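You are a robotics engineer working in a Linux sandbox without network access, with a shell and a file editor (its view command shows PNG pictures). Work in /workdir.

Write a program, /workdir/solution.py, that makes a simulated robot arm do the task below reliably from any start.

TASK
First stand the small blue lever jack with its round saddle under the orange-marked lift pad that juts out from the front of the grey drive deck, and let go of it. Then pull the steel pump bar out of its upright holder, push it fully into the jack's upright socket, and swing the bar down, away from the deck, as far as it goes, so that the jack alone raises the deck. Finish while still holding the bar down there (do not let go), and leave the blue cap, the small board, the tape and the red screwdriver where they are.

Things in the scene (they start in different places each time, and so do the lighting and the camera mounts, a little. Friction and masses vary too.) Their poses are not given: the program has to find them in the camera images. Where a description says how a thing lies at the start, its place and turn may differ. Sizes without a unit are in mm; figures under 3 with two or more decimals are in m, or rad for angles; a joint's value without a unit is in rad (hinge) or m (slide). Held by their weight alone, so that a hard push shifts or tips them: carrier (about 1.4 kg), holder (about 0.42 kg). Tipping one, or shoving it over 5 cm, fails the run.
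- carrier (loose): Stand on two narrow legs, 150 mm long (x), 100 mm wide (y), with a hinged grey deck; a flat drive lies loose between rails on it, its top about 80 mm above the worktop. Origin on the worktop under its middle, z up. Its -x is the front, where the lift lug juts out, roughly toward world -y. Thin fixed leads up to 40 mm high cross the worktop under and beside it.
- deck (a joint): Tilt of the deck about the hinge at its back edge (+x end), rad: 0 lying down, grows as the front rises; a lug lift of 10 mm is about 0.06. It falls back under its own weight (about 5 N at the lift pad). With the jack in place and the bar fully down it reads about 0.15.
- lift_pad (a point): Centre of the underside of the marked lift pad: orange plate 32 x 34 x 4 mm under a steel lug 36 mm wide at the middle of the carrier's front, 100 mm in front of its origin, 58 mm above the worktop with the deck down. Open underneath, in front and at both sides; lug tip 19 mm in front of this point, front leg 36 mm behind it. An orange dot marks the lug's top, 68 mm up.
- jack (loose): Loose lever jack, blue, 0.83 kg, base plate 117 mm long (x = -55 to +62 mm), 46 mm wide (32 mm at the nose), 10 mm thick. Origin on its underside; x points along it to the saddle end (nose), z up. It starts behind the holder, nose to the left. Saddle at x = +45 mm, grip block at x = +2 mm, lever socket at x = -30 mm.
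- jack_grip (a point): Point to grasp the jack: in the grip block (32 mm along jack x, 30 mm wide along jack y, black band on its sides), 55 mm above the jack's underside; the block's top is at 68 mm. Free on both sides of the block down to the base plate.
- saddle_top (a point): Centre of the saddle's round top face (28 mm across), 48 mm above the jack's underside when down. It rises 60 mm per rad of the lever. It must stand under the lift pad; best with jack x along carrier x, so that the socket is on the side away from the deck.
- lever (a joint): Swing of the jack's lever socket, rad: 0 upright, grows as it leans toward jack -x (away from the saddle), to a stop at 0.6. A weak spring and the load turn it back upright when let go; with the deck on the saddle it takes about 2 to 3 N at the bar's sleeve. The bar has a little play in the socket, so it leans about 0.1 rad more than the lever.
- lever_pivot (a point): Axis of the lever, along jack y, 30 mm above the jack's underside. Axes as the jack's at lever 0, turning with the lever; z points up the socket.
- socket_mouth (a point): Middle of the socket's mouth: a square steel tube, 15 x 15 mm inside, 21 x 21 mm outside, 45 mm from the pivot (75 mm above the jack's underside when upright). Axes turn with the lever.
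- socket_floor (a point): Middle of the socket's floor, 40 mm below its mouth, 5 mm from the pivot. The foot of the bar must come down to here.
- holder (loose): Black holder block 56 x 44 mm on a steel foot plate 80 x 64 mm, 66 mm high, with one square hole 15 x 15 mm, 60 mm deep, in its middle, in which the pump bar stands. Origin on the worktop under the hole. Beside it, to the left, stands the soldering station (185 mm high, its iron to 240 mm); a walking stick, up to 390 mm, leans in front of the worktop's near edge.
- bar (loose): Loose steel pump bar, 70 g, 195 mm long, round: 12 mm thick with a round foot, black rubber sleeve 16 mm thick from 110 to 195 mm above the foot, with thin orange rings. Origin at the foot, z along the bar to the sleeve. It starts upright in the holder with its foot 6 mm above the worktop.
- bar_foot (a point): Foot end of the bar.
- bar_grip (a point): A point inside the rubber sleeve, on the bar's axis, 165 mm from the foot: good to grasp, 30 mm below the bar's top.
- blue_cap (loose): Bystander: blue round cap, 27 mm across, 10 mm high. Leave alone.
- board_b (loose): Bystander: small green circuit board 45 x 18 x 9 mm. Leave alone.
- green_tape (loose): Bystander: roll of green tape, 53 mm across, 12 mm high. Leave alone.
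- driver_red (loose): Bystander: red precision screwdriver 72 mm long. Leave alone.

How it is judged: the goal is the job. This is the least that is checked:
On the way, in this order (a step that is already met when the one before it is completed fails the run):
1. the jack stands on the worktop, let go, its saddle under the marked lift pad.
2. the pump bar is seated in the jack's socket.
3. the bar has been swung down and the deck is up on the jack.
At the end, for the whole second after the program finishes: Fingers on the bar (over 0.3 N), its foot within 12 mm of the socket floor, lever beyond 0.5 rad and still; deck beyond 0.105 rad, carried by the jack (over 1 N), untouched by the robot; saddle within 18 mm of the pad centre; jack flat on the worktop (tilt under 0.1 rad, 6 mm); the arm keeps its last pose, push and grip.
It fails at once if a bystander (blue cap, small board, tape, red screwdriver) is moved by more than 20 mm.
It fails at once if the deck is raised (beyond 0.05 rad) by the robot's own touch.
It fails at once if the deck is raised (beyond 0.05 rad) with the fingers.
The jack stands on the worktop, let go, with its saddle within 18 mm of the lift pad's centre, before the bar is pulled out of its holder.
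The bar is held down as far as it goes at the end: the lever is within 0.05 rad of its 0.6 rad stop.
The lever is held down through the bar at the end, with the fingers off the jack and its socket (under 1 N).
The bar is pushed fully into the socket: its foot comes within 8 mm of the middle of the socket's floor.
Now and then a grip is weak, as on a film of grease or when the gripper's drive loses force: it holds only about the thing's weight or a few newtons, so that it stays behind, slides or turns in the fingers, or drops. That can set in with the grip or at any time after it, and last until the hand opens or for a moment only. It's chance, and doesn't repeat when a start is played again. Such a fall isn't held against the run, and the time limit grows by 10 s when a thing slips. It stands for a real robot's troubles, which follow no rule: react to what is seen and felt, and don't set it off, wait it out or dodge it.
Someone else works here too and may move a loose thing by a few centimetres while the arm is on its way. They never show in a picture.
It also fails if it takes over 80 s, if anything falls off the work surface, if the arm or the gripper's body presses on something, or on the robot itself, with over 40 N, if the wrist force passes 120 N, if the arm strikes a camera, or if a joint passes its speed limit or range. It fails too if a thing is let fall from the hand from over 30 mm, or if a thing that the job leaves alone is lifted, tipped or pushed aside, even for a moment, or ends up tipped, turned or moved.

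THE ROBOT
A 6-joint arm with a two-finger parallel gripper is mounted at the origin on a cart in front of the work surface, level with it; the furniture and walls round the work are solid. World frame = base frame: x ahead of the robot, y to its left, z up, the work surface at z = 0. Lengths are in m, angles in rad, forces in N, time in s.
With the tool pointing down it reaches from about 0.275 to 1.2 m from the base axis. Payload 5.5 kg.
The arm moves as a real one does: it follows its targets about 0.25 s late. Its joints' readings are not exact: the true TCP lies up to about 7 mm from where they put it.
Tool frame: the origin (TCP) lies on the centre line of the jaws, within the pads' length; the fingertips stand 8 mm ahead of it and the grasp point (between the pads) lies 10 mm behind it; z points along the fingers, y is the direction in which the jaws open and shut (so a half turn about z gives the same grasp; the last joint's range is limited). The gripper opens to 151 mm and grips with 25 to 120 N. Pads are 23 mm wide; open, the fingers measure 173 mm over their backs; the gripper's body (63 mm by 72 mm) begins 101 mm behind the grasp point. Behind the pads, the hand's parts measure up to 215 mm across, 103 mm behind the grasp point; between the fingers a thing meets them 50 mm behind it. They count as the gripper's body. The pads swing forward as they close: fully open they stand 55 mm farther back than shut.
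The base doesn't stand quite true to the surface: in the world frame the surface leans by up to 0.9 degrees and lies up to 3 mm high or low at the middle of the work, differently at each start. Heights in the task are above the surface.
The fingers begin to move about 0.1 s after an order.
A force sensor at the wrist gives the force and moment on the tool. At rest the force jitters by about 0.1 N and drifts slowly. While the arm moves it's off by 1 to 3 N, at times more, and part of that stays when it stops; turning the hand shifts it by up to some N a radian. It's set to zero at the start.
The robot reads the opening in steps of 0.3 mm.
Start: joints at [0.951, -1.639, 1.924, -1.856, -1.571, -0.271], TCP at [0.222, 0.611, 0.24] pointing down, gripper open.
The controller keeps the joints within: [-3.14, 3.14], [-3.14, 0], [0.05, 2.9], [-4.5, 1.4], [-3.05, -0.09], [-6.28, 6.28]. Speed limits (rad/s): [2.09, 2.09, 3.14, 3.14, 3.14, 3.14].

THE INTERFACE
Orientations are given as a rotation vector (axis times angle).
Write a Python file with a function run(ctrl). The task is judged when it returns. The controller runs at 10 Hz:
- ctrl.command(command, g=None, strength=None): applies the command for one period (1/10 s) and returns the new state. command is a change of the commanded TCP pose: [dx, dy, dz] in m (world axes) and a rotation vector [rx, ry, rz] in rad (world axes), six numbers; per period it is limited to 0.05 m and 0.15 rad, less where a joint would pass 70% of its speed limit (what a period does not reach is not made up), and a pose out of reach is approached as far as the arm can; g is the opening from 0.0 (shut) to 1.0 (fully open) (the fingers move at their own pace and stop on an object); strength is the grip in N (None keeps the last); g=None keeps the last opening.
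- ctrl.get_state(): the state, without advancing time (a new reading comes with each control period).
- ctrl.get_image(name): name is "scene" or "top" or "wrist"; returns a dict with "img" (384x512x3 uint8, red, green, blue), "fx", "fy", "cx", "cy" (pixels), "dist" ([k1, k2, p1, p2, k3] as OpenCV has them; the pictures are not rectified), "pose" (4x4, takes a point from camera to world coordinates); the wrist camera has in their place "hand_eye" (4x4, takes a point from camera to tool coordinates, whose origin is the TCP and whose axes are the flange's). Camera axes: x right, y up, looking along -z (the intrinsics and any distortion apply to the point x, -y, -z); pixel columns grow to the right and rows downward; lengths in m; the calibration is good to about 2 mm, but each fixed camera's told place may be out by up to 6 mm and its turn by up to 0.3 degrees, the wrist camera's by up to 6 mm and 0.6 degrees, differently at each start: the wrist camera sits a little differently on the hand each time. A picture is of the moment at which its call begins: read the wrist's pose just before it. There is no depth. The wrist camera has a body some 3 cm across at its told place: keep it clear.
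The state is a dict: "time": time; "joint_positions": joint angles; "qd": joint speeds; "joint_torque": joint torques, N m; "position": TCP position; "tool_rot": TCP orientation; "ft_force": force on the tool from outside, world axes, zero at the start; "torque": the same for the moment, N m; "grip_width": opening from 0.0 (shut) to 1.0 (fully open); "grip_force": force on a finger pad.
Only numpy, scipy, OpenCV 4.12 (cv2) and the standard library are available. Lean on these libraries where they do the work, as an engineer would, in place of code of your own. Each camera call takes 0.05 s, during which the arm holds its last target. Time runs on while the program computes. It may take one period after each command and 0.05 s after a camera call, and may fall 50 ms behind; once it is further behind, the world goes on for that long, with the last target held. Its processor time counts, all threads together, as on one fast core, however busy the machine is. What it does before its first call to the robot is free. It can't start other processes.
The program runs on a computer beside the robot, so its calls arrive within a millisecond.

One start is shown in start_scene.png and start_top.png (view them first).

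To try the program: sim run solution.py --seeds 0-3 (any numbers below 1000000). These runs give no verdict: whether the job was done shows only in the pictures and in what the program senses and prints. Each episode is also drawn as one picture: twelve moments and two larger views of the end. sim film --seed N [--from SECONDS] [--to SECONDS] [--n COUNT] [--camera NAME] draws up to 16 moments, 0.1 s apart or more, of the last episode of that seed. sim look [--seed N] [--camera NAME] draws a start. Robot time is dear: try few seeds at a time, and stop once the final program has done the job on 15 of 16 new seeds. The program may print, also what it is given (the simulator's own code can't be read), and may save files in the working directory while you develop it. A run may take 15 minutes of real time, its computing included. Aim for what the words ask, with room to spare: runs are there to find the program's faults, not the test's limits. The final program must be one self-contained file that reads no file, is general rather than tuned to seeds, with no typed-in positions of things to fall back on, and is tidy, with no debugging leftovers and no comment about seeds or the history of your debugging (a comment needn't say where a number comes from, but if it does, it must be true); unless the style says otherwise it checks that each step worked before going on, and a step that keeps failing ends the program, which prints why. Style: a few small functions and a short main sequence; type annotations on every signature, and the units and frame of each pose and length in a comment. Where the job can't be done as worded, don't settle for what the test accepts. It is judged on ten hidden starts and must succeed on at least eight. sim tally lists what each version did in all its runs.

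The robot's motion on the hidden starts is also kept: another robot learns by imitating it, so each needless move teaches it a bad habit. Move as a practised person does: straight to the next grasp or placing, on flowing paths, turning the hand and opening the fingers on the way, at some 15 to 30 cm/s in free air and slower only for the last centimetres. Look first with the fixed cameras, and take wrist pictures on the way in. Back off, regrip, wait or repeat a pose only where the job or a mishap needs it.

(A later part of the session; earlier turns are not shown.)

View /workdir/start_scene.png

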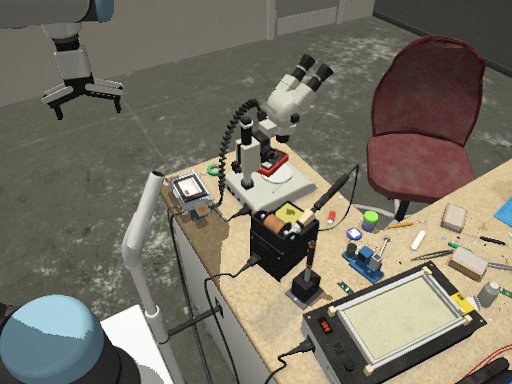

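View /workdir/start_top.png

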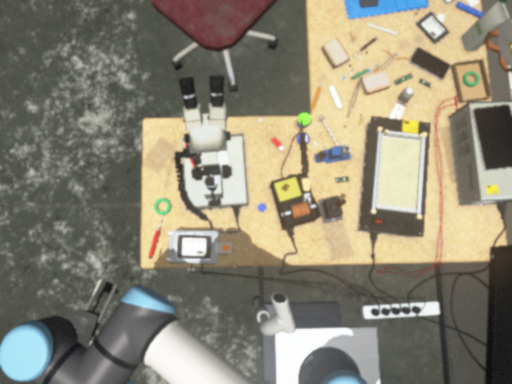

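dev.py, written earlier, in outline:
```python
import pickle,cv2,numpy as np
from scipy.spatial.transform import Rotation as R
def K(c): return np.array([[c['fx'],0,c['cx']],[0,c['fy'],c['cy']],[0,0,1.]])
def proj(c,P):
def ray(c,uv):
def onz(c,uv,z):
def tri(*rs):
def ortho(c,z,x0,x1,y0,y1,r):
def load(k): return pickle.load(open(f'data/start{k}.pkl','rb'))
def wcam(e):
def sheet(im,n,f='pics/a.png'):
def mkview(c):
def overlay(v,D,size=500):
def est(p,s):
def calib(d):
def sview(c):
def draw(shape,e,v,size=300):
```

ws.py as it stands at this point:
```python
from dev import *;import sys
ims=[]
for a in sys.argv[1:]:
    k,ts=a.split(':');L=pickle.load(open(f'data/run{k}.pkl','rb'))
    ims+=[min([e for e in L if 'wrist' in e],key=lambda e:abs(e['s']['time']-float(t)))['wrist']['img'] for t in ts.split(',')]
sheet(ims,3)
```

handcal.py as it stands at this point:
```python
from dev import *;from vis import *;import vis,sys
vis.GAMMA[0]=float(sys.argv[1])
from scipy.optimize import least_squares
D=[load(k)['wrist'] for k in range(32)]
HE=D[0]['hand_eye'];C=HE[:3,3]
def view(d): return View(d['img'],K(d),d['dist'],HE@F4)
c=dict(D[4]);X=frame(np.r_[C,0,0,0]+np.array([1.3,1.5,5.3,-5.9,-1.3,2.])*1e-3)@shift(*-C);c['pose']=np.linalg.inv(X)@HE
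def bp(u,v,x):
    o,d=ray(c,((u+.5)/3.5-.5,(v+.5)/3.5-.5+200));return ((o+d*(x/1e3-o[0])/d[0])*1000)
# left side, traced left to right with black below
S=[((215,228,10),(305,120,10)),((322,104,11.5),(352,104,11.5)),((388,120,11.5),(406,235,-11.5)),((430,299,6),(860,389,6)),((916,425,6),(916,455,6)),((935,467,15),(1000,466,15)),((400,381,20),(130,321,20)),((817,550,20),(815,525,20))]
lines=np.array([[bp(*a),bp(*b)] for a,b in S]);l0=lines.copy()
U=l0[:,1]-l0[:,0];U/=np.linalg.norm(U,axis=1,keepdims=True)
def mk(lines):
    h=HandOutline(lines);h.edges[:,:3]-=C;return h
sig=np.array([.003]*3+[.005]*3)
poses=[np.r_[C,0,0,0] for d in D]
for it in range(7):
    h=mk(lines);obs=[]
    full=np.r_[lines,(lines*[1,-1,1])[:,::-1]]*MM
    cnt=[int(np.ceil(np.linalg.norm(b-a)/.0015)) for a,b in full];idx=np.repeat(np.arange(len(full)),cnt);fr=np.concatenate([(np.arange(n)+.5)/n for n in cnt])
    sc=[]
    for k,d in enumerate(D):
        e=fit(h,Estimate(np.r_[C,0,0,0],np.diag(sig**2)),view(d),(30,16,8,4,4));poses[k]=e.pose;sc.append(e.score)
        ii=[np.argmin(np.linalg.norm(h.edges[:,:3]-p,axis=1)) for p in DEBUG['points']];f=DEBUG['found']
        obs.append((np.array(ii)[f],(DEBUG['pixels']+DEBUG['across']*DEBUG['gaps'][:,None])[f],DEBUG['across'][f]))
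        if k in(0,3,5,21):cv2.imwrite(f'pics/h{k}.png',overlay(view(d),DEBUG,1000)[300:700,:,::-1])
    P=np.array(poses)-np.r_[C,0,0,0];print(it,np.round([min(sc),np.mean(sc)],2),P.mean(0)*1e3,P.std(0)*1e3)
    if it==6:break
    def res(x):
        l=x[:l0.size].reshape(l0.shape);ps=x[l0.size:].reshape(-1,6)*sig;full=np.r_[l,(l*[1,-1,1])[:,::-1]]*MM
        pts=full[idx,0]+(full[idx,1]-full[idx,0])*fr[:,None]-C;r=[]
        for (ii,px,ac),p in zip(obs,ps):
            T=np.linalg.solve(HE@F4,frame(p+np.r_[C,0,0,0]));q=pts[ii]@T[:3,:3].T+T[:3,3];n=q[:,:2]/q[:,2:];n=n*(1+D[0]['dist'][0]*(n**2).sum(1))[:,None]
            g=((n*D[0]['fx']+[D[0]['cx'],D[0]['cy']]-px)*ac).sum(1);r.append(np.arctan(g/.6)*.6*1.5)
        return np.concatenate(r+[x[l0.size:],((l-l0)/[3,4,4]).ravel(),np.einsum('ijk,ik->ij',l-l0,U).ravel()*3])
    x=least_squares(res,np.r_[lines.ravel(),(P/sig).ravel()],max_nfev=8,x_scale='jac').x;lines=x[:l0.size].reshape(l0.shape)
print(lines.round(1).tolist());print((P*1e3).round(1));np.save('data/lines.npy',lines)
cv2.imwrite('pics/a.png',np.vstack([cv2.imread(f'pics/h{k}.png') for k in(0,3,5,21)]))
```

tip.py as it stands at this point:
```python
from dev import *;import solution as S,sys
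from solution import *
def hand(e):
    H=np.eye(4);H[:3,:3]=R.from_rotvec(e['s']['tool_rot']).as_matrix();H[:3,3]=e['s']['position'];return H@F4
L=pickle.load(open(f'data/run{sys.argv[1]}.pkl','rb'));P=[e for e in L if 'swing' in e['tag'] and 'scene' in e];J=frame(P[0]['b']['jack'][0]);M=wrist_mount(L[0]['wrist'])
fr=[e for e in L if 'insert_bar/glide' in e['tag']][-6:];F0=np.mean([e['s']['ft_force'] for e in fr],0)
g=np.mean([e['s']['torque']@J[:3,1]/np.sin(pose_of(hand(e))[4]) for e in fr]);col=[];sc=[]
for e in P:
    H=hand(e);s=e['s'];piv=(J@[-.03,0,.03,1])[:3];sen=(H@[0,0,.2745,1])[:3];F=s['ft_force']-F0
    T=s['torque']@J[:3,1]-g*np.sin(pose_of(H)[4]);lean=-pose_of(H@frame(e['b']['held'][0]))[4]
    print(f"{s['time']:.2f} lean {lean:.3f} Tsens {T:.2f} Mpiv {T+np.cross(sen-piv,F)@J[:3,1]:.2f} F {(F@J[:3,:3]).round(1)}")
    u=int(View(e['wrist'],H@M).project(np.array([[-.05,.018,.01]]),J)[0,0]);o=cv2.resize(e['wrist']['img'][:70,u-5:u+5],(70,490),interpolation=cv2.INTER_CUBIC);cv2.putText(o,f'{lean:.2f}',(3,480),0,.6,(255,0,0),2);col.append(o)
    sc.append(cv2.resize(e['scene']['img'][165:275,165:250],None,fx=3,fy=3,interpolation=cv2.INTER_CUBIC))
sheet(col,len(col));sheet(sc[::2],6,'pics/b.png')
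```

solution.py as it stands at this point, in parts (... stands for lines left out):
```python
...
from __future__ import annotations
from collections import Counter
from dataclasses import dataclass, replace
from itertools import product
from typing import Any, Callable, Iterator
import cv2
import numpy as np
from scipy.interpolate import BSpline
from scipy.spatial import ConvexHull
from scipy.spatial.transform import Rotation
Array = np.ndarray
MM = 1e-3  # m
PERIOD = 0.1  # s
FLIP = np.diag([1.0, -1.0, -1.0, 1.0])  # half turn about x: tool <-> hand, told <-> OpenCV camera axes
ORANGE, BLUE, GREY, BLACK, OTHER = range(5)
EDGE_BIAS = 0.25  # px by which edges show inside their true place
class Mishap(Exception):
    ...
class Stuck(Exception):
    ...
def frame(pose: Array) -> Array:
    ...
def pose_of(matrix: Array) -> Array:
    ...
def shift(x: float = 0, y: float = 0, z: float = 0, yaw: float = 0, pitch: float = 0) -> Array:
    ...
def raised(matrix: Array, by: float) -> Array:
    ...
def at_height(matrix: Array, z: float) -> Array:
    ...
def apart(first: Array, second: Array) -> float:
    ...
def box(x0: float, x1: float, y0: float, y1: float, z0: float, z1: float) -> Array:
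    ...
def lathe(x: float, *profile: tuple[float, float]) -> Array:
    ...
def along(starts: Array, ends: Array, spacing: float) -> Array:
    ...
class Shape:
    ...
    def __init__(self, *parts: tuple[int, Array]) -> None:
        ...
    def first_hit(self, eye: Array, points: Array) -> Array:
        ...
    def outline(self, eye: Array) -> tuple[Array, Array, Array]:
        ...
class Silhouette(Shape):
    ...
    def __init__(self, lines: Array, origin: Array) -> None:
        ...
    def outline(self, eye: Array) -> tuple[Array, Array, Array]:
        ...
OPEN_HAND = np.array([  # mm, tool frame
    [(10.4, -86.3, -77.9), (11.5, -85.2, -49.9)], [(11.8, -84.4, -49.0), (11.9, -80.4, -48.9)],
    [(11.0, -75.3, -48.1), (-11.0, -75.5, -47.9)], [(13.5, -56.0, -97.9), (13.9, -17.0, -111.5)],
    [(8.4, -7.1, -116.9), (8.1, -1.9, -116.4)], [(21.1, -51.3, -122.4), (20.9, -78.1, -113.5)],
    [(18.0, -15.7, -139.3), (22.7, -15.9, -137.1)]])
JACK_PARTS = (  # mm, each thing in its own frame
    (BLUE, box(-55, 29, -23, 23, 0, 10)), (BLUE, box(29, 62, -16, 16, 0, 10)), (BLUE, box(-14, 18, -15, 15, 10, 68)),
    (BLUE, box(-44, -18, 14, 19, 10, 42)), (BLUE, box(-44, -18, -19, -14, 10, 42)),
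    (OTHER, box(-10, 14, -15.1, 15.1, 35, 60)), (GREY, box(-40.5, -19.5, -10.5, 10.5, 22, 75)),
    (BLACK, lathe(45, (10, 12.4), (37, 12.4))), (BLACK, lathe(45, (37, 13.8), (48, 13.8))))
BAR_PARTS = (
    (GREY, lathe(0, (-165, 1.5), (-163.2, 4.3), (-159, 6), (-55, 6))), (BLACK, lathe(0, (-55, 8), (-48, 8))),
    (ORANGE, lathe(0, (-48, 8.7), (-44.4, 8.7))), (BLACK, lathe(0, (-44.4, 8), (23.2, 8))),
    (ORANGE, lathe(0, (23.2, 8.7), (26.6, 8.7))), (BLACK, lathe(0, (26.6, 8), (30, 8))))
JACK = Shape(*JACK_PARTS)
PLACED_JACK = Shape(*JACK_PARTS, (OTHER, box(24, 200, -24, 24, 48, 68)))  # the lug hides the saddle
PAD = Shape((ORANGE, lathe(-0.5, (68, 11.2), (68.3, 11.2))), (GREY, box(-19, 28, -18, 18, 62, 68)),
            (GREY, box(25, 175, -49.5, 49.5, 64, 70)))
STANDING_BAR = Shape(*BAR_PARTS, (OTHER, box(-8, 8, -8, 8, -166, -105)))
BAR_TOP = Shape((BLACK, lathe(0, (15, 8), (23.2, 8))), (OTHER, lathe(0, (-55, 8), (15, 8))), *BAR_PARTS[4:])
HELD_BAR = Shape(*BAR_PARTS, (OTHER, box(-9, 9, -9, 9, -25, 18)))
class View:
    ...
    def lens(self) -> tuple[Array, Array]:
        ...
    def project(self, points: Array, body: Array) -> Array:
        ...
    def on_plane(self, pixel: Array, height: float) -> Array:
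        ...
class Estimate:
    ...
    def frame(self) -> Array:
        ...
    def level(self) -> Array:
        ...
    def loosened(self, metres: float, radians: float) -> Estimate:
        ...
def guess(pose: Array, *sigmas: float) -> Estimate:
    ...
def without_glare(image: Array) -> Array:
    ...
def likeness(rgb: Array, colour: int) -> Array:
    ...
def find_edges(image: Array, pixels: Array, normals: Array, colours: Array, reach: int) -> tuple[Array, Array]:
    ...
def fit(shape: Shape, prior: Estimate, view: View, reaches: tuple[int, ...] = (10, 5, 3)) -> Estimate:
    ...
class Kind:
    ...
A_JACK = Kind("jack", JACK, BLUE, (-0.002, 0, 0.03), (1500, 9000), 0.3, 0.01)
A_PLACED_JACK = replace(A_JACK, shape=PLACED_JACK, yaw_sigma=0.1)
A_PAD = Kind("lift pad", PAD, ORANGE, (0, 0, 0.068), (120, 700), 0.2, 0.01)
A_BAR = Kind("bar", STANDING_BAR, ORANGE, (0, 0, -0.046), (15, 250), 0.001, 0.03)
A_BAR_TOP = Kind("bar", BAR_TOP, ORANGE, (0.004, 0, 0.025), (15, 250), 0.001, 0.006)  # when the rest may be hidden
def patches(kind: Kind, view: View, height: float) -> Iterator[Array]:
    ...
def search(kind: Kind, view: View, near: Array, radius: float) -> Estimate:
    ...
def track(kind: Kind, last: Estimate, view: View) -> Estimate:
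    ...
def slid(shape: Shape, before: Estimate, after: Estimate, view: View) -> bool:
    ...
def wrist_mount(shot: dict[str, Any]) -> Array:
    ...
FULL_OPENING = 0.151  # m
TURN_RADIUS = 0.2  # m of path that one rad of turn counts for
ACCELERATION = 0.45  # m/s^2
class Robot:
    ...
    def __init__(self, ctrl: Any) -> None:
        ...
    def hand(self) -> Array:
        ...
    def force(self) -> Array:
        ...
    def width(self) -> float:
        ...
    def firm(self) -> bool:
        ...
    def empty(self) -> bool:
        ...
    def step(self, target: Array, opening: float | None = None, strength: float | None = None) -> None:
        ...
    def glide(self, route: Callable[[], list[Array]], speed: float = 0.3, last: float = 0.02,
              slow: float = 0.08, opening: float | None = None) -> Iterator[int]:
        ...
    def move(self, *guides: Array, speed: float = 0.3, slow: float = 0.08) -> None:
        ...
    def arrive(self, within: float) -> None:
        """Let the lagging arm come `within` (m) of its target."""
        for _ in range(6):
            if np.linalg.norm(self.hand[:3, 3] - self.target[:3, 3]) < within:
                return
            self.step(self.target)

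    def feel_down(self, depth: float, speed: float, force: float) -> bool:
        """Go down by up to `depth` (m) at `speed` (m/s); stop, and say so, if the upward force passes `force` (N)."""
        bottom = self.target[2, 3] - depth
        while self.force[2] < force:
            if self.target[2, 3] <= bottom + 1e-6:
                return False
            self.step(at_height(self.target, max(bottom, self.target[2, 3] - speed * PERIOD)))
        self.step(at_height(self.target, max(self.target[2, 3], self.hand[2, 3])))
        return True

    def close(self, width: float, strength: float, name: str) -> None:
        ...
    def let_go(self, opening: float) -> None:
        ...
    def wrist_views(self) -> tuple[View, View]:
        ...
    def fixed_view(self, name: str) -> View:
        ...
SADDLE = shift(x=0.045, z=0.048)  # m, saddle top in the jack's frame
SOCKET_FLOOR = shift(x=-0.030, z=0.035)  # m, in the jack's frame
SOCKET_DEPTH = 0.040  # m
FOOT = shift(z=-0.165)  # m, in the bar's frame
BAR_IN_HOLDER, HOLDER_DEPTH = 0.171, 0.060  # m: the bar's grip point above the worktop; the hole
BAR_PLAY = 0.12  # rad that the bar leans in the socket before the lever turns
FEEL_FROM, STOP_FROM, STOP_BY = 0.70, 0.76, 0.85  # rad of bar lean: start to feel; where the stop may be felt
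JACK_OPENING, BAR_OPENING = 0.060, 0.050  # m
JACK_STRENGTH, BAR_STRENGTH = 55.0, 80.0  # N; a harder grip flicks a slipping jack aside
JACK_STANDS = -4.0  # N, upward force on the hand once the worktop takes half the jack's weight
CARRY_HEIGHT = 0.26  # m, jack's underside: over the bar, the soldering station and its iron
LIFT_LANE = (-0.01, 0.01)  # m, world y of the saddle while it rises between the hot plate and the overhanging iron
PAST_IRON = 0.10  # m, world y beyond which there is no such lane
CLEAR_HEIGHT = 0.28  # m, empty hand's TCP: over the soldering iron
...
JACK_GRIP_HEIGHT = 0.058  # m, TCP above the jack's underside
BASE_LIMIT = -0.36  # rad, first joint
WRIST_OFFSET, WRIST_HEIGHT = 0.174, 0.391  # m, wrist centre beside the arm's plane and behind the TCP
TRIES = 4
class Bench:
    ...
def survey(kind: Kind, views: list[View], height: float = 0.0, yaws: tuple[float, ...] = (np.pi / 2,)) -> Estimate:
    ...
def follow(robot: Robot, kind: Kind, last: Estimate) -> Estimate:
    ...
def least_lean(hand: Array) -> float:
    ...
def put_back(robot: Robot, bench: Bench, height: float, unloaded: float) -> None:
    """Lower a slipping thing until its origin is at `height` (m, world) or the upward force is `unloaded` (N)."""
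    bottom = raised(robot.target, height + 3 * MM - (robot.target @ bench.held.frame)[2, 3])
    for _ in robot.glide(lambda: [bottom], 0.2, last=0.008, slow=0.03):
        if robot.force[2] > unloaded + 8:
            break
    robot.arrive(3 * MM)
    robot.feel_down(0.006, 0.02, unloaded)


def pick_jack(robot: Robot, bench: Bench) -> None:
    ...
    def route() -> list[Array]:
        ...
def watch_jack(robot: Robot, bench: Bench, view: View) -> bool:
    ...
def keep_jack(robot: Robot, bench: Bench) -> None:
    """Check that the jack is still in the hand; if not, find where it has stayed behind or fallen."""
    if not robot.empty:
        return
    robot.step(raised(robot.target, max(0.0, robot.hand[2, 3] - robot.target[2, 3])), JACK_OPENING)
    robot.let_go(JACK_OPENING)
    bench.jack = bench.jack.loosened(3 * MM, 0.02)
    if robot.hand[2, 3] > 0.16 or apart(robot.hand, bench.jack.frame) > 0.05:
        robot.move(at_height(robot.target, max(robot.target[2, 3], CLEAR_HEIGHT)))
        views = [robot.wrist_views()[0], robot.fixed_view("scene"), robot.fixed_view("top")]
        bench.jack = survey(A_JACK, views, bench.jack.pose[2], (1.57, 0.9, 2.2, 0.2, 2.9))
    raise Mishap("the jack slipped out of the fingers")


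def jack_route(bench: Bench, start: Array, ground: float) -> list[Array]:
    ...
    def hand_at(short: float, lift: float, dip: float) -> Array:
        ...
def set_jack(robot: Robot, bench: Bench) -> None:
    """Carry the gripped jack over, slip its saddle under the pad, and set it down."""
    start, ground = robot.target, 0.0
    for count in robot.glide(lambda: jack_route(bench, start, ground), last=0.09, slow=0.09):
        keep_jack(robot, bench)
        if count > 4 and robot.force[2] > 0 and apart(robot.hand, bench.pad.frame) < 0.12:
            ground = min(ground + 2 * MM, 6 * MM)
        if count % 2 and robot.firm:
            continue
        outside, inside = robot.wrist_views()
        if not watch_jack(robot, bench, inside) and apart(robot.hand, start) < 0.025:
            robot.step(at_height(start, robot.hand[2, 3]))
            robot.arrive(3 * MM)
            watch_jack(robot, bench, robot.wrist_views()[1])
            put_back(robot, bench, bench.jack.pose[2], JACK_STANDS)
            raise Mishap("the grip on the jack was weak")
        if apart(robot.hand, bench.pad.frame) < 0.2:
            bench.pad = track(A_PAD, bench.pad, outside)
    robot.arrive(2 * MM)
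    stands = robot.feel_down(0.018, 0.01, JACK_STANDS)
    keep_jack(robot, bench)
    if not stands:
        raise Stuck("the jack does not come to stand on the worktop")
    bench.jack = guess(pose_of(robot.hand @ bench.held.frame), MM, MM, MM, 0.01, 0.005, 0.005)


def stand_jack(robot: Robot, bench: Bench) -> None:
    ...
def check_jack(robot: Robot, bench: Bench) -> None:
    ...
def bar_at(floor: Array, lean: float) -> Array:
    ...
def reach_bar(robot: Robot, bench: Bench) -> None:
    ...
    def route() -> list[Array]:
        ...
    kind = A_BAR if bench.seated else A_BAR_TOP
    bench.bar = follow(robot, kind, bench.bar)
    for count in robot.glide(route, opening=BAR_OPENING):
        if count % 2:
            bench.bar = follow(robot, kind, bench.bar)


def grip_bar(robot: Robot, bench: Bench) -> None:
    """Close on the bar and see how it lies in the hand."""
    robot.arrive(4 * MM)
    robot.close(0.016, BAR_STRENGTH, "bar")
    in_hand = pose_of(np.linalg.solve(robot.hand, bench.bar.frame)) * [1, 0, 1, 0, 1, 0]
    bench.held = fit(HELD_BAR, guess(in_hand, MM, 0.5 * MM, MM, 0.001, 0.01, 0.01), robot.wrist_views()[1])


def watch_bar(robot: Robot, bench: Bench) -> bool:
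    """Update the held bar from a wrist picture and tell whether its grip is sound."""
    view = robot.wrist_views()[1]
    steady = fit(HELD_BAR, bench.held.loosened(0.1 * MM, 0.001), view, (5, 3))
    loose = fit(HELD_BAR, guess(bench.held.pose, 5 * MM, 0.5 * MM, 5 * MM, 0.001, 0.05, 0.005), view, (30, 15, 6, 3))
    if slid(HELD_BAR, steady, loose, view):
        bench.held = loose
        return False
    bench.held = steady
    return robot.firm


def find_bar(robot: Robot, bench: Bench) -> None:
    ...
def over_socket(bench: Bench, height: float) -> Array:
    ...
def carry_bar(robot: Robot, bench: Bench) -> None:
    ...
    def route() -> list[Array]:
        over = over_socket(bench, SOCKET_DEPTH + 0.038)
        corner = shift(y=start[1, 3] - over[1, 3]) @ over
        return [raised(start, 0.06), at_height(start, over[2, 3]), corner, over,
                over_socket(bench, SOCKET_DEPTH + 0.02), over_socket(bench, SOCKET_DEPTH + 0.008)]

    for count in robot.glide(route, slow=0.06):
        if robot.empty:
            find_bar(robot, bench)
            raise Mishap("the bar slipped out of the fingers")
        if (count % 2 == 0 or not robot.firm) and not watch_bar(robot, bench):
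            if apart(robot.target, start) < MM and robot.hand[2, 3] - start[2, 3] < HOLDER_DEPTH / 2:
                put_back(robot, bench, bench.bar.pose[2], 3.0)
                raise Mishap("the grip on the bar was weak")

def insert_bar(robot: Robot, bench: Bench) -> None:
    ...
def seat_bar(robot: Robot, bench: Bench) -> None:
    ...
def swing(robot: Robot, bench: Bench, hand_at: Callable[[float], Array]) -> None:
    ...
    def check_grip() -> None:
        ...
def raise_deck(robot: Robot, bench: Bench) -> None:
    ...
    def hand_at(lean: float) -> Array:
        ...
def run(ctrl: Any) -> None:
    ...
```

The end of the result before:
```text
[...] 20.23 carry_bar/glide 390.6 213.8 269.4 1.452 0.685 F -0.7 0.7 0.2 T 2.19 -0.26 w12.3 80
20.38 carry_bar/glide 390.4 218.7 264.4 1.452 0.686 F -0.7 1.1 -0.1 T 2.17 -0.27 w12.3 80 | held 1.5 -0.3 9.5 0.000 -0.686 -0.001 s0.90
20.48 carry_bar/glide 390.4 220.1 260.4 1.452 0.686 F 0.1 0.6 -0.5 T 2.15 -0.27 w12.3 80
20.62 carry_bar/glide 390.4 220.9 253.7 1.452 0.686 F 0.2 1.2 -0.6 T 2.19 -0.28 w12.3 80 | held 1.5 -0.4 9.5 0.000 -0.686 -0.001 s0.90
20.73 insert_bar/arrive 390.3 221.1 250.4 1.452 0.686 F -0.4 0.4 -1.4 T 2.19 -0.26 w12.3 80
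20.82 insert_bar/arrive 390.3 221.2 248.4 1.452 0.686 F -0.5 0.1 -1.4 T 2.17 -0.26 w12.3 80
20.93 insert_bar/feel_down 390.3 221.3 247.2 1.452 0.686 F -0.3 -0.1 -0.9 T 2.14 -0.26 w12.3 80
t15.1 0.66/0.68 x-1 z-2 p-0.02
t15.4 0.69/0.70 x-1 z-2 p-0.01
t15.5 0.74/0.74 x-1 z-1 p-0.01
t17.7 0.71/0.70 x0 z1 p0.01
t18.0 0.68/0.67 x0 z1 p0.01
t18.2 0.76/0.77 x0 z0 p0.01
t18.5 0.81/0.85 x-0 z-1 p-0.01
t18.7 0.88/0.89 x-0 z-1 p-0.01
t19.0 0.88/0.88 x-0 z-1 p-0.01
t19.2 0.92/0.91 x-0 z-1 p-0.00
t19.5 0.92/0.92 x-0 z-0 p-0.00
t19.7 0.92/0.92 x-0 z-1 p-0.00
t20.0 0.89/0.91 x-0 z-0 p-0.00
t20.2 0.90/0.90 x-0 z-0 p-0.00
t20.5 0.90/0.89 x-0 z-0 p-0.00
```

```bash
cd /workdir && python3 - <<'E'
s=open('solution.py').read()
def rep(a,b,n=1):
    global s
    assert s.count(a)==n,(a,s.count(a))
    s=s.replace(a,b)
rep('''    def feel_down(''','''    def halt(self, opening: float | None = None) -> None:
        """Go no lower than the hand is now, and if given open the fingers to `opening` (m)."""
        self.step(at_height(self.target, max(self.target[2, 3], self.hand[2, 3])), opening)

    def feel_down(''')
rep('''        self.step(at_height(self.target, max(self.target[2, 3], self.hand[2, 3])))
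        return True''','''        self.halt()
        return True''')
rep("    robot.step(raised(robot.target, max(0.0, robot.hand[2, 3] - robot.target[2, 3])), JACK_OPENING)\n","    robot.halt(JACK_OPENING)\n")
rep('''    bottom = raised(robot.target, height + 3 * MM - (robot.target @ bench.held.frame)[2, 3])
    for _ in robot.glide(lambda: [bottom], 0.2, last=0.008, slow=0.03):
        if robot.force[2] > unloaded + 8:
            break
    robot.arrive(3 * MM)
    robot.feel_down(0.006, 0.02, unloaded)
''','''    bottom = raised(robot.target, min(0.0, height + 6 * MM - (robot.target @ bench.held.frame)[2, 3]))
    for _ in robot.glide(lambda: [bottom], 0.2, last=0.008, slow=0.03):
        if robot.empty or robot.force[2] > unloaded + 8:
            return robot.halt()
    robot.arrive(3 * MM)
    robot.feel_down(0.008, 0.012, unloaded)
''')
rep('''            robot.arrive(3 * MM)
            watch_jack(''','''            for _ in range(3):  # the arm still rises for a moment, and may lose the jack
                keep_jack(robot, bench)
                robot.step(robot.target)
            watch_jack(''')
rep('''def grip_bar(''','''def loose_bar(pose: Array, view: View) -> Estimate:
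    """Fit of the held bar if it has slid or turned between the pads from `pose` (hand frame)."""
    return fit(HELD_BAR, guess(pose, 5 * MM, 0.5 * MM, 5 * MM, 0.001, 0.05, 0.005), view, (30, 15, 6, 3))


def grip_bar(''')
rep('''    bench.held = fit(HELD_BAR, guess(in_hand, MM, 0.5 * MM, MM, 0.001, 0.01, 0.01), robot.wrist_views()[1])
''','''    view = robot.wrist_views()[1]
    expected = fit(HELD_BAR, guess(in_hand, MM, 0.5 * MM, MM, 0.001, 0.01, 0.01), view)
    tipped = loose_bar(in_hand, view)  # it has play in its hole
    bench.held = tipped if tipped.score > expected.score + 0.08 else expected
''')
rep("    loose = fit(HELD_BAR, guess(bench.held.pose, 5 * MM, 0.5 * MM, 5 * MM, 0.001, 0.05, 0.005), view, (30, 15, 6, 3))\n","    loose = loose_bar(bench.held.pose, view)\n")
open('solution.py','w').write(s)
E
cat > t9.py <<'E'
from dev import *;import solution as S
tot={}
for k in '00952 55827 50064 83401 08314 01088 65520 74989 88221 72318 64267 49581 88652 40643 07289 73871 95232'.split():
    L=pickle.load(open(f'data/run{k}.pkl','rb'));m=S.wrist_mount(L[0]['wrist'])
    i=[i for i,e in enumerate(L[:-1]) if 'grip_bar' in e['tag'] and 'carry_bar' in L[i+1]['tag']][-1]
    V=[S.View(e['wrist'],m) for e in L[i:i+5] if 'wrist' in e];h=L[i+1]['b']['held'][0];o=k
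    for lean in(0,-.05,.05):
        p=S.pose_of(S.frame(h)@S.FOOT@S.shift(pitch=lean)@np.linalg.inv(S.FOOT))
        a=S.fit(S.HELD_BAR,S.guess(p,.001,.0005,.001,.001,.01,.01),V[0]);b=S.loose_bar(p,V[0])
        for name,c in(('old',a),('new',b if b.score>a.score+.08 else a)):
            fl=False;c0=c
            for v in V[1:]:
                st=S.fit(S.HELD_BAR,c.loosened(1e-4,.001),v,(5,3));fl|=bool(S.slid(S.HELD_BAR,st,S.loose_bar(c.pose,v),v));c=st
            tot[name,lean]=tot.get((name,lean),0)+fl
        o+=f' | {a.score:.2f}/{b.score:.2f} foot err {np.linalg.norm((c0.frame@S.FOOT-S.frame(h)@S.FOOT)[:3,3])*1e3:.1f}'
    print(o)
print(tot)
E
python3 t9.py
```

```text
00952 | 0.71/0.70 foot err 0.4 | 0.63/0.70 foot err 3.6 | 0.66/0.70 foot err 4.0
55827 | 0.69/0.70 foot err 1.4 | 0.61/0.67 foot err 4.5 | 0.67/0.69 foot err 3.5
50064 | 0.56/0.56 foot err 0.4 | 0.56/0.57 foot err 3.7 | 0.46/0.57 foot err 0.9
83401 | 0.67/0.67 foot err 0.3 | 0.59/0.67 foot err 3.8 | 0.63/0.67 foot err 3.8
08314 | 0.61/0.61 foot err 0.4 | 0.51/0.51 foot err 4.1 | 0.46/0.60 foot err 0.9
01088 | 0.65/0.65 foot err 0.1 | 0.57/0.63 foot err 3.8 | 0.57/0.64 foot err 3.8
65520 | 0.70/0.71 foot err 0.0 | 0.67/0.69 foot err 3.7 | 0.64/0.71 foot err 3.9
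74989 | 0.62/0.64 foot err 0.8 | 0.57/0.65 foot err 4.2 | 0.51/0.62 foot err 0.9
88221 | 0.55/0.55 foot err 0.2 | 0.50/0.55 foot err 3.8 | 0.46/0.55 foot err 0.5
72318 | 0.66/0.65 foot err 0.8 | 0.63/0.68 foot err 4.1 | 0.58/0.66 foot err 3.8
64267 | 0.72/0.71 foot err 0.9 | 0.61/0.69 foot err 4.2 | 0.59/0.72 foot err 1.1
49581 | 0.70/0.69 foot err 1.0 | 0.62/0.69 foot err 4.5 | 0.59/0.69 foot err 1.2
88652 | 0.32/0.27 foot err 0.2 | 0.23/0.26 foot err 2.9 | 0.25/0.04 foot err 3.1
40643 | 0.58/0.60 foot err 1.3 | 0.51/0.56 foot err 4.4 | 0.55/0.60 foot err 3.5
07289 | 0.66/0.66 foot err 0.5 | 0.59/0.65 foot err 4.0 | 0.60/0.65 foot err 3.9
73871 | 0.62/0.64 foot err 2.7 | 0.53/0.63 foot err 3.2 | 0.62/0.64 foot err 3.3
95232 | 0.51/0.50 foot err 0.9 | 0.45/0.51 foot err 4.2 | 0.42/0.47 foot err 3.6
{('old', 0): 0, ('new', 0): 0, ('old', -0.05): 0, ('new', -0.05): 0, ('old', 0.05): 0, ('new', 0.05): 0}
```

```bash
cd /workdir && python3 - <<'E'
s=open('solution.py').read()
a='''                put_back(robot, bench, bench.bar.pose[2], 3.0)
                raise Mishap("the grip on the bar was weak")
'''
assert a in s
s=s.replace(a,'''                reason = "the bar slid in the fingers" if robot.firm else "the grip on the bar lost its force"
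                put_back(robot, bench, bench.bar.pose[2], 3.0)
                raise Mishap(reason)
''')
open('solution.py','w').write(s)
E
awk 'length>120{print FNR}' solution.py; md5sum solution.py; sim run solution.py --seeds 126-131 | tee fin6.txt
```

```text
4d59657858f5cfa2338ab105b0d27ab8  solution.py
seed 126: ran (24.45 s, 0.4 s of it while the program computed)
  peaks (forces smoothed over 0.04 s; joint_speed as a share of its limit): {'wrist_N': 20.2, 'joint_speed': 0.31}; upsets: ['jack was moved 18 mm at 3.7 s']
  printed:
    Done: the bar is held down at the lever's stop.
seed 127: ran (25.07 s, 0.17 s of it while the program computed)
  peaks (forces smoothed over 0.04 s; joint_speed as a share of its limit): {'wrist_N': 22.32, 'joint_speed': 0.32}
  printed:
    Done: the bar is held down at the lever's stop.
seed 128: ran (24.4 s, 0.2 s of it while the program computed)
  peaks (forces smoothed over 0.04 s; joint_speed as a share of its limit): {'wrist_N': 20.31, 'joint_speed': 0.31}
  printed:
    Done: the bar is held down at the lever's stop.
seed 129: ran (24.07 s, 0.22 s of it while the program computed)
  peaks (forces smoothed over 0.04 s; joint_speed as a share of its limit): {'wrist_N': 14.42, 'joint_speed': 0.31}
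  printed:
    Done: the bar is held down at the lever's stop.
seed 130: ran (23.8 s, 0.2 s of it while the program computed)
  peaks (forces smoothed over 0.04 s; joint_speed as a share of its limit): {'wrist_N': 16.65, 'joint_speed': 0.29}; upsets: ['jack was moved 34 mm at 3.0 s']
  printed:
    Done: the bar is held down at the lever's stop.
seed 131: ran (24.82 s, 0.37 s of it while the program computed)
  peaks (forces smoothed over 0.04 s; joint_speed as a share of its limit): {'wrist_N': 18.92, 'joint_speed': 0.31}
  printed:
    Done: the bar is held down at the lever's stop.
seed 126 drawn, picture: /workdir/pics/film_96_126.png
seed 127 drawn, picture: /workdir/pics/film_96_127.png
seed 128 drawn, picture: /workdir/pics/film_96_128.png
seed 129 drawn, picture: /workdir/pics/film_96_129.png
seed 130 drawn, picture: /workdir/pics/film_96_130.png
seed 131 drawn, picture: /workdir/pics/film_96_131.png
6 run
```

```bash
cd /workdir && sim run solution.py --seeds 132-136 | tee fin7.txt; sim run solution.py --seeds 137-141 | tee fin8.txt
```

```text
seed 132: ran (26.21 s, 0.31 s of it while the program computed)
  peaks (forces smoothed over 0.04 s; joint_speed as a share of its limit): {'wrist_N': 17.83, 'joint_speed': 0.3}
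  printed:
    Trying again: the jack slipped out of the fingers.
    Done: the bar is held down at the lever's stop.
seed 133: ran (26.7 s, 0.3 s of it while the program computed)
  peaks (forces smoothed over 0.04 s; joint_speed as a share of its limit): {'wrist_N': 19.41, 'joint_speed': 0.32}; upsets: ['jack was moved 21 mm at 3.3 s']
  printed:
    Trying again: the grip on the bar lost its force.
    Done: the bar is held down at the lever's stop.
seed 134: ran (23.72 s, 0.33 s of it while the program computed)
  peaks (forces smoothed over 0.04 s; joint_speed as a share of its limit): {'wrist_N': 24.32, 'joint_speed': 0.32}; upsets: ['jack was moved 31 mm at 3.6 s']
  printed:
    Done: the bar is held down at the lever's stop.
seed 135: ran (24.14 s, 0.39 s of it while the program computed)
  peaks (forces smoothed over 0.04 s; joint_speed as a share of its limit): {'wrist_N': 21.32, 'joint_speed': 0.32}
  printed:
    Done: the bar is held down at the lever's stop.
seed 136: ran (23.85 s, 0.3 s of it while the program computed)
  peaks (forces smoothed over 0.04 s; joint_speed as a share of its limit): {'wrist_N': 22.7, 'joint_speed': 0.29}; upsets: ['jack was moved 29 mm at 3.6 s']
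  printed:
    Done: the bar is held down at the lever's stop.
seed 132 drawn, picture: /workdir/pics/film_101_132.png
seed 133 drawn, picture: /workdir/pics/film_101_133.png
seed 134 drawn, picture: /workdir/pics/film_101_134.png
seed 135 drawn, picture: /workdir/pics/film_101_135.png
seed 136 drawn, picture: /workdir/pics/film_101_136.png
5 run
seed 137: ran (24.12 s, 0.32 s of it while the program computed)
  peaks (forces smoothed over 0.04 s; joint_speed as a share of its limit): {'wrist_N': 22.76, 'joint_speed': 0.31}; upsets: ['jack was moved 26 mm at 3.1 s']
  printed:
    Done: the bar is held down at the lever's stop.
seed 138: ran (28.87 s, 0.17 s of it while the program computed)
  peaks (forces smoothed over 0.04 s; joint_speed as a share of its limit): {'wrist_N': 20.2, 'joint_speed': 0.33}
  printed:
    Trying again: the grip on the jack was weak.
    Done: the bar is held down at the lever's stop.
seed 139: ran (28.31 s, 0.21 s of it while the program computed)
  peaks (forces smoothed over 0.04 s; joint_speed as a share of its limit): {'wrist_N': 20.86, 'joint_speed': 0.31}
  printed:
    Trying again: the jack slipped out of the fingers.
    Trying again: the grip on the jack was weak.
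    Done: the bar is held down at the lever's stop.
seed 140: ran (24.01 s, 0.16 s of it while the program computed)
  peaks (forces smoothed over 0.04 s; joint_speed as a share of its limit): {'wrist_N': 23.37, 'joint_speed': 0.31}; upsets: ['jack was moved 17 mm at 3.4 s']
  printed:
    Done: the bar is held down at the lever's stop.
seed 141: ran (26.77 s, 0.37 s of it while the program computed)
  peaks (forces smoothed over 0.04 s; joint_speed as a share of its limit): {'wrist_N': 15.28, 'joint_speed': 0.32}; upsets: ['jack was moved 33 mm at 3.9 s']
  printed:
    Trying again: the grip on the jack was weak.
    Done: the bar is held down at the lever's stop.
seed 137 drawn, picture: /workdir/pics/film_106_137.png
seed 138 drawn, picture: /workdir/pics/film_106_138.png
seed 139 drawn, picture: /workdir/pics/film_106_139.png
seed 140 drawn, picture: /workdir/pics/film_106_140.png
seed 141 drawn, picture: /workdir/pics/film_106_141.png
5 run
```

```bash
cd /workdir && for s in $(seq 126 141); do sim look --seed $s --camera top | tail -1; done > looks.txt; head -2 looks.txt; python3 - <<'E'
import cv2,numpy as np,glob,re
A=[];B=[]
for s,l in zip(range(126,142),open('looks.txt')):
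    f=cv2.imread(glob.glob(f'pics/film_*_{s}.png')[0]);top=f[675:1125,600:1200];w=f[675:1125,:600]
    st=cv2.resize(cv2.imread(re.search(r'/\S+png',l).group()),(600,450),interpolation=cv2.INTER_AREA)
    t=np.hstack([cv2.resize(top[225:325,190:390],None,fx=1.6,fy=1.6,interpolation=cv2.INTER_CUBIC),cv2.resize(w[:330,235:400],(80,160),interpolation=cv2.INTER_AREA)])
    cv2.putText(t,str(s),(3,150),0,.6,(0,255,255),2);A.append(t)
    b=cv2.resize(cv2.addWeighted(top,.5,st,.5,0)[170:320,160:460],(400,200),interpolation=cv2.INTER_CUBIC);cv2.putText(b,str(s),(3,190),0,.6,(0,255,255),2);B.append(b)
g=lambda X:np.vstack([np.hstack(X[i:i+4]) for i in range(0,16,4)])
cv2.imwrite('pics/a.png',g(A));cv2.imwrite('pics/b.png',g(B))
E
```

View /workdir/pics/a.png

View /workdir/pics/b.png

```text
picture: /workdir/pics/look_1.png
picture: /workdir/pics/look_2.png
```

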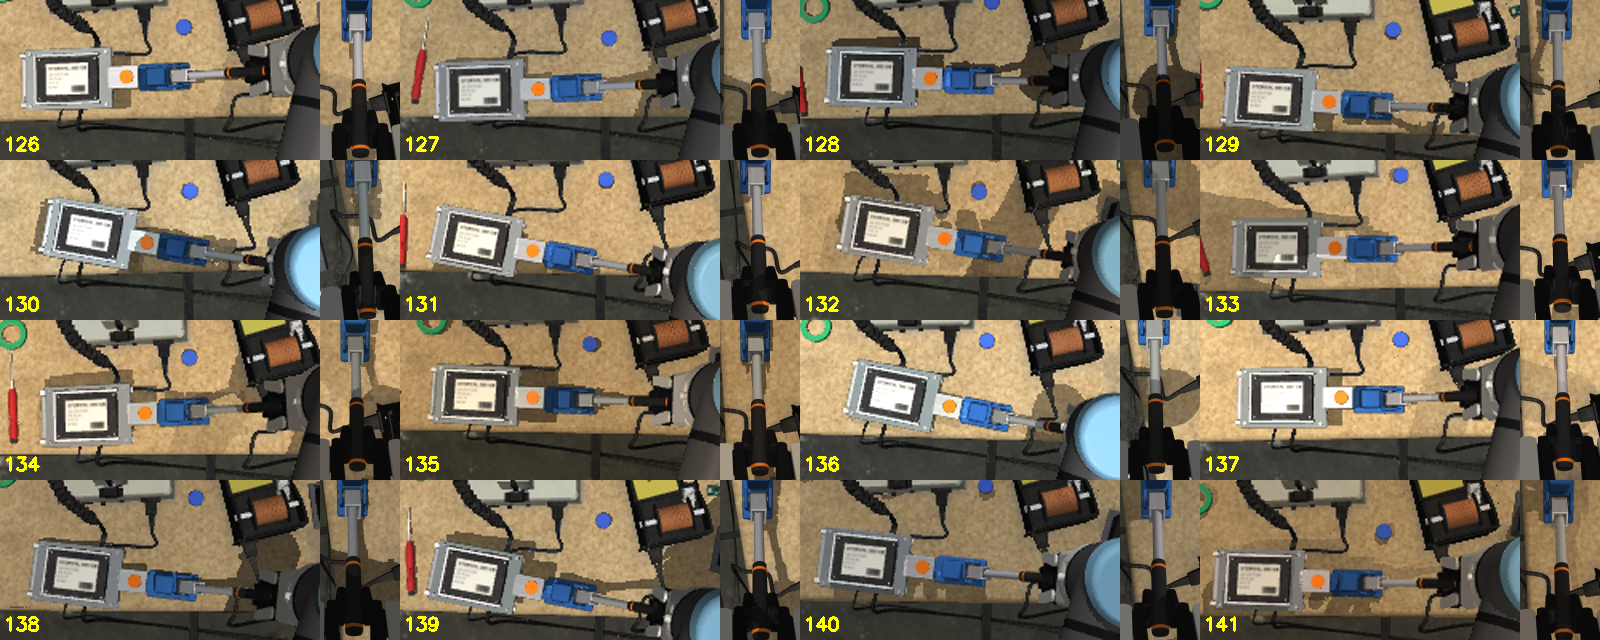

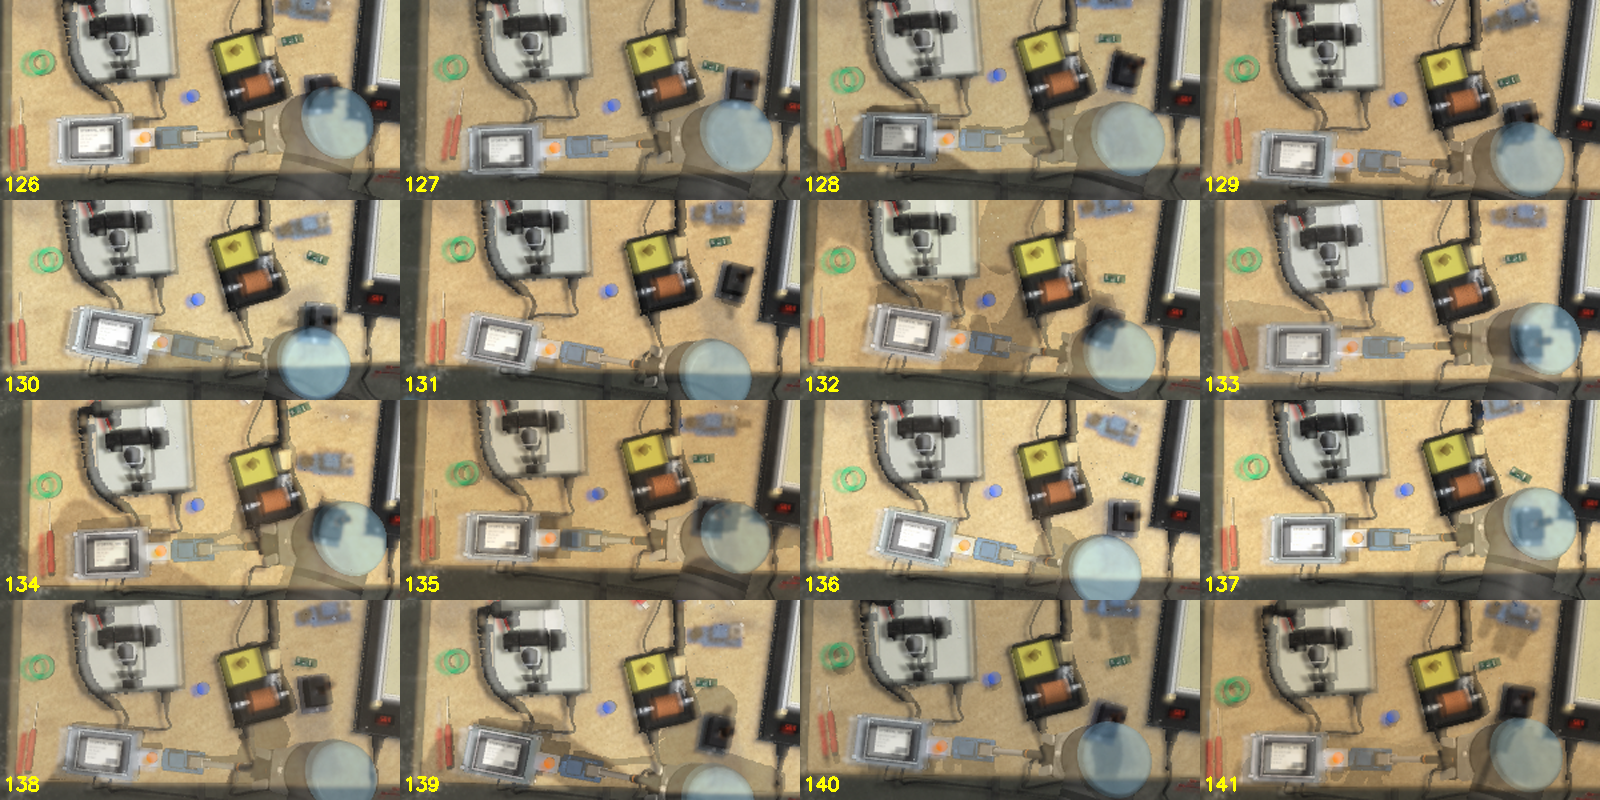

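```bash
cd /workdir && for s in $(seq 126 141); do sim film --seed $s --n 2 --camera top | tail -1; done > looks.txt; python3 - <<'E'
import cv2,numpy as np,re
B=[]
for s,l in zip(range(126,142),open('looks.txt')):
    f=cv2.imread(re.search(r'/\S+png',l).group())
    if s==126:print(f.shape);cv2.imwrite('pics/a.png',f)
    h=f.shape[0];w=h*4//3;a,b=f[:,:w],f[:,w:2*w];k=h/450
    o=cv2.addWeighted(a,.5,b,.5,0)[int(160*k):int(310*k),int(160*k):int(460*k)]
    o=cv2.resize(o,(400,200),interpolation=cv2.INTER_CUBIC);cv2.putText(o,str(s),(3,190),0,.6,(0,255,255),2);B.append(o)
cv2.imwrite('pics/b.png',np.vstack([np.hstack(B[i:i+4]) for i in range(0,16,4)]))
E
sim film --seed 137 --from 19.5 --to 24 --n 4 --camera scene; sim tally | tail -40; md5sum solution.py; wc -l solution.py; grep -n -i "seed\|debug\|open(" solution.py
```

View /workdir/pics/b.png

```text
(450, 1200, 3)
picture: /workdir/pics/part_23_137.png
versions 1-13: 55 runs
version 14, rec.py: 1 runs, on seeds 32; peak wrist force 14 N, highest fall 124 mm, largest shift of a thing to be left alone 0 mm
version 15, rec.py: 1 runs, on seeds 33; peak wrist force 21 N, highest fall 16 mm, largest shift of a thing to be left alone 22 mm
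version 16, rec.py: 1 runs, on seeds 32; peak wrist force 19 N, highest fall 127 mm, largest shift of a thing to be left alone 21 mm
version 17, rec.py: 1 runs, on seeds 21; peak wrist force 15 N, highest fall 0 mm, largest shift of a thing to be left alone 20 mm
version 18, rec.py: 1 runs, on seeds 34; peak wrist force 20 N, highest fall 1 mm, largest shift of a thing to be left alone 22 mm
version 19, solution.py: 10 runs, on seeds 100-109; peak wrist force 28 N, highest fall 0 mm, largest shift of a thing to be left alone 21 mm
version 20, rec.py: 1 runs, on seeds 108; peak wrist force 20 N, highest fall 0 mm, largest shift of a thing to be left alone 21 mm
version 21, rec.py: 1 runs, on seeds 108; peak wrist force 21 N, highest fall 0 mm, largest shift of a thing to be left alone 21 mm
version 22, solution.py: 16 runs, on seeds 110-125; peak wrist force 59 N, highest fall 0 mm, largest shift of a thing to be left alone 21 mm
version 23, rec.py: 1 runs, on seeds 112; peak wrist force 16 N, highest fall 0 mm, largest shift of a thing to be left alone 21 mm
version 24, rec.py: 1 runs, on seeds 124; peak wrist force 16 N, highest fall 0 mm, largest shift of a thing to be left alone 20 mm
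version 25, solution.py as it stands: 16 runs, on seeds 126-141; peak wrist force 24 N, highest fall 0 mm, largest shift of a thing to be left alone 21 mm
4d59657858f5cfa2338ab105b0d27ab8  solution.py
893 solution.py
```

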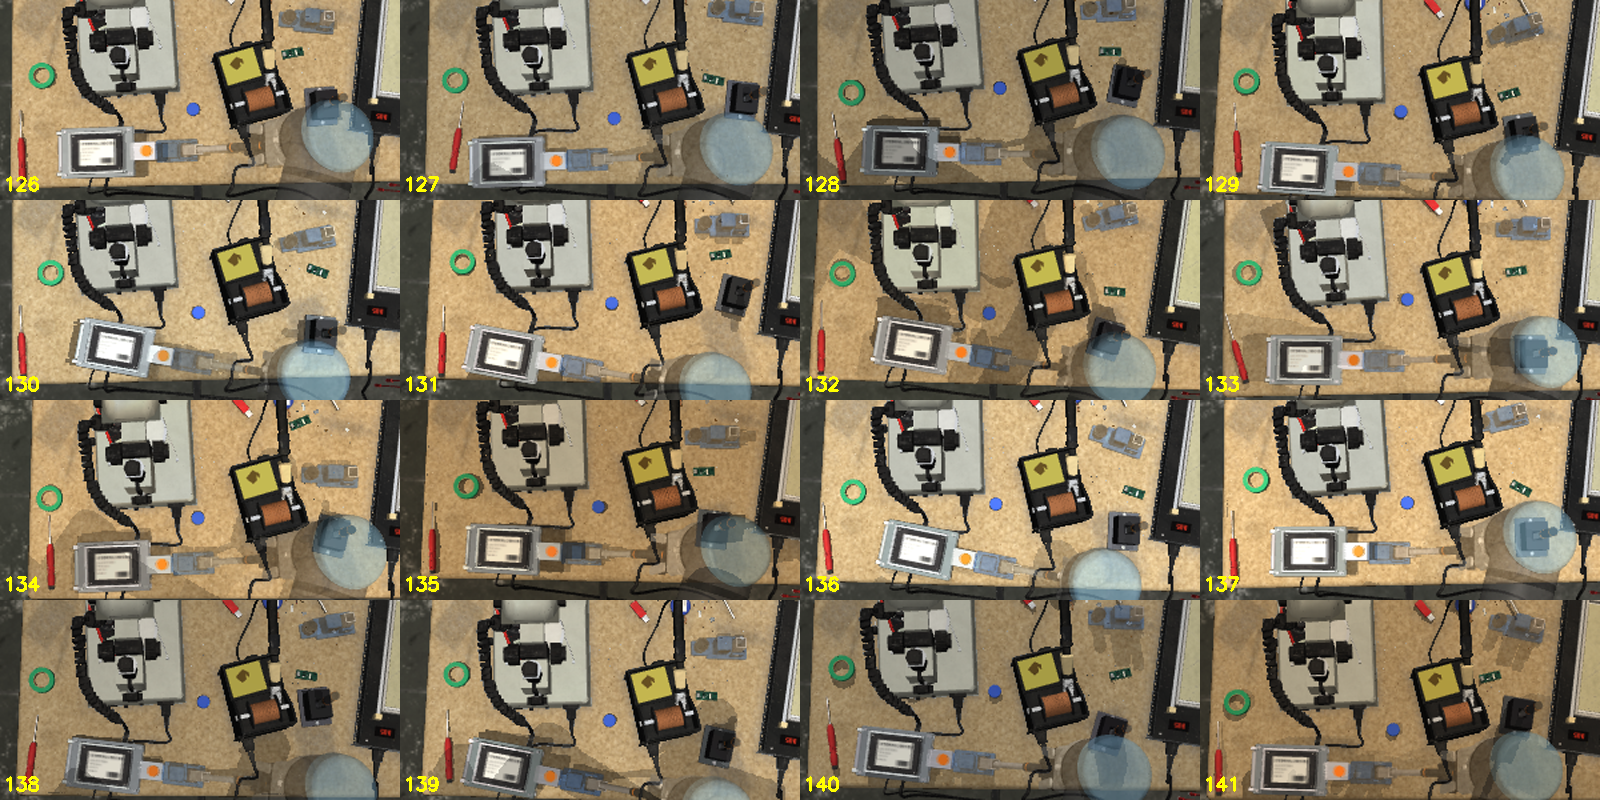

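```bash
cd /workdir && sim tally --help 2>&1 | head -20; sim film --seed 137 --from 19.4 --to 21.8 --n 4 --camera scene; python3 - <<'E'
import cv2,numpy as np,re,glob
o=[]
for l in open('looks.txt').read().split('\n')[11:12]:
    f=cv2.imread(re.search(r'/\S+png',l).group());o=[cv2.resize(f[245:305,x+195:x+325],None,fx=6,fy=6,interpolation=cv2.INTER_CUBIC) for x in(0,600)]
f=cv2.imread('pics/part_24_137.png');print(f.shape);h,w=f.shape[0]//2,f.shape[1]//2
s=[cv2.resize(f[r*h+195:r*h+315,c*w+195:c*w+312],(390,400),interpolation=cv2.INTER_CUBIC) for r in(0,1) for c in(0,1)]
cv2.imwrite('pics/a.png',np.vstack([np.hstack(o),np.hstack(s)]))
E
```

View /workdir/pics/a.png

```text
usage: sim tally [-h] [program]

positional arguments:
  program

options:
  -h, --help  show this help message and exit
picture: /workdir/pics/part_24_137.png
(900, 1200, 3)
```

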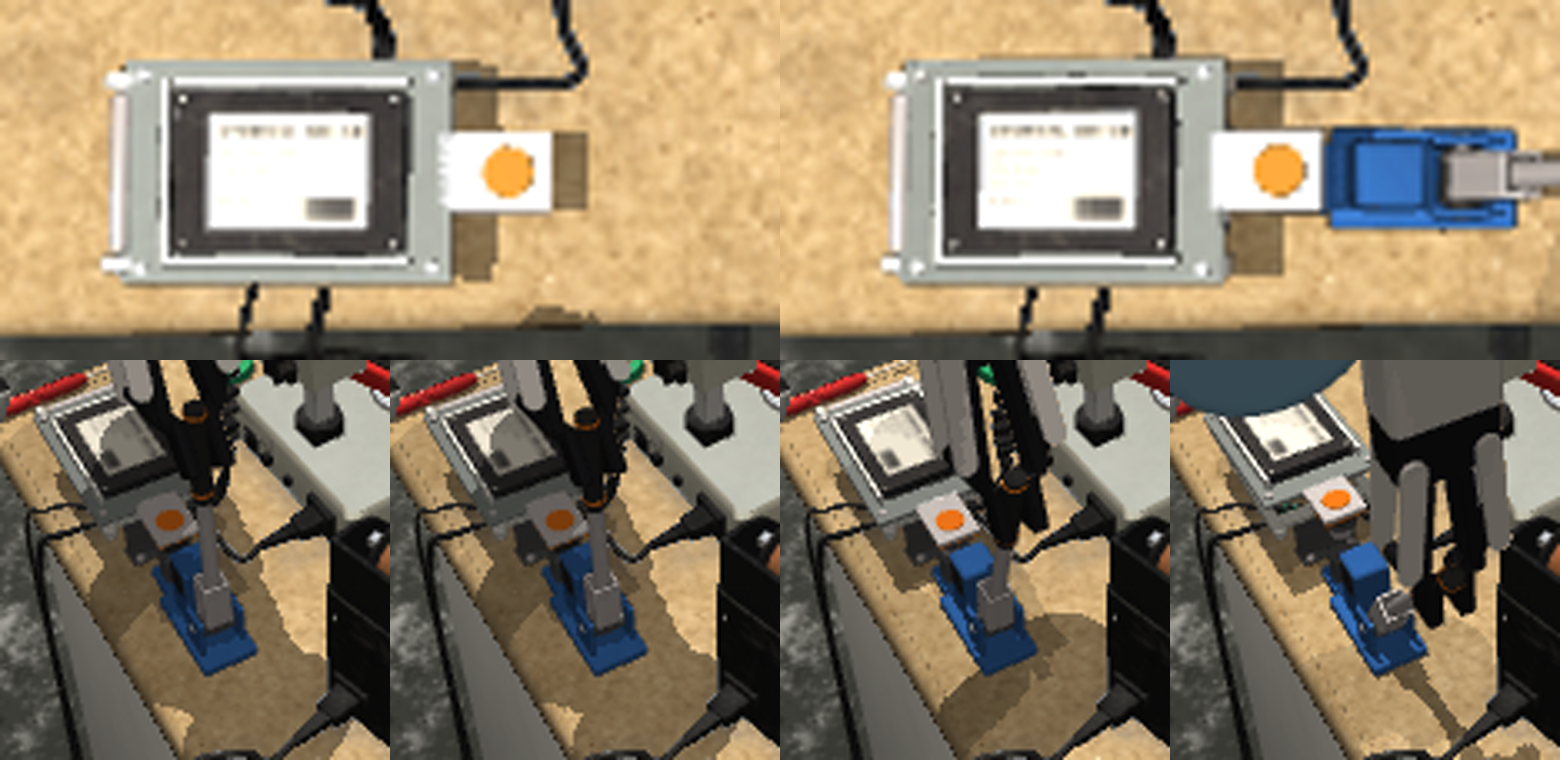

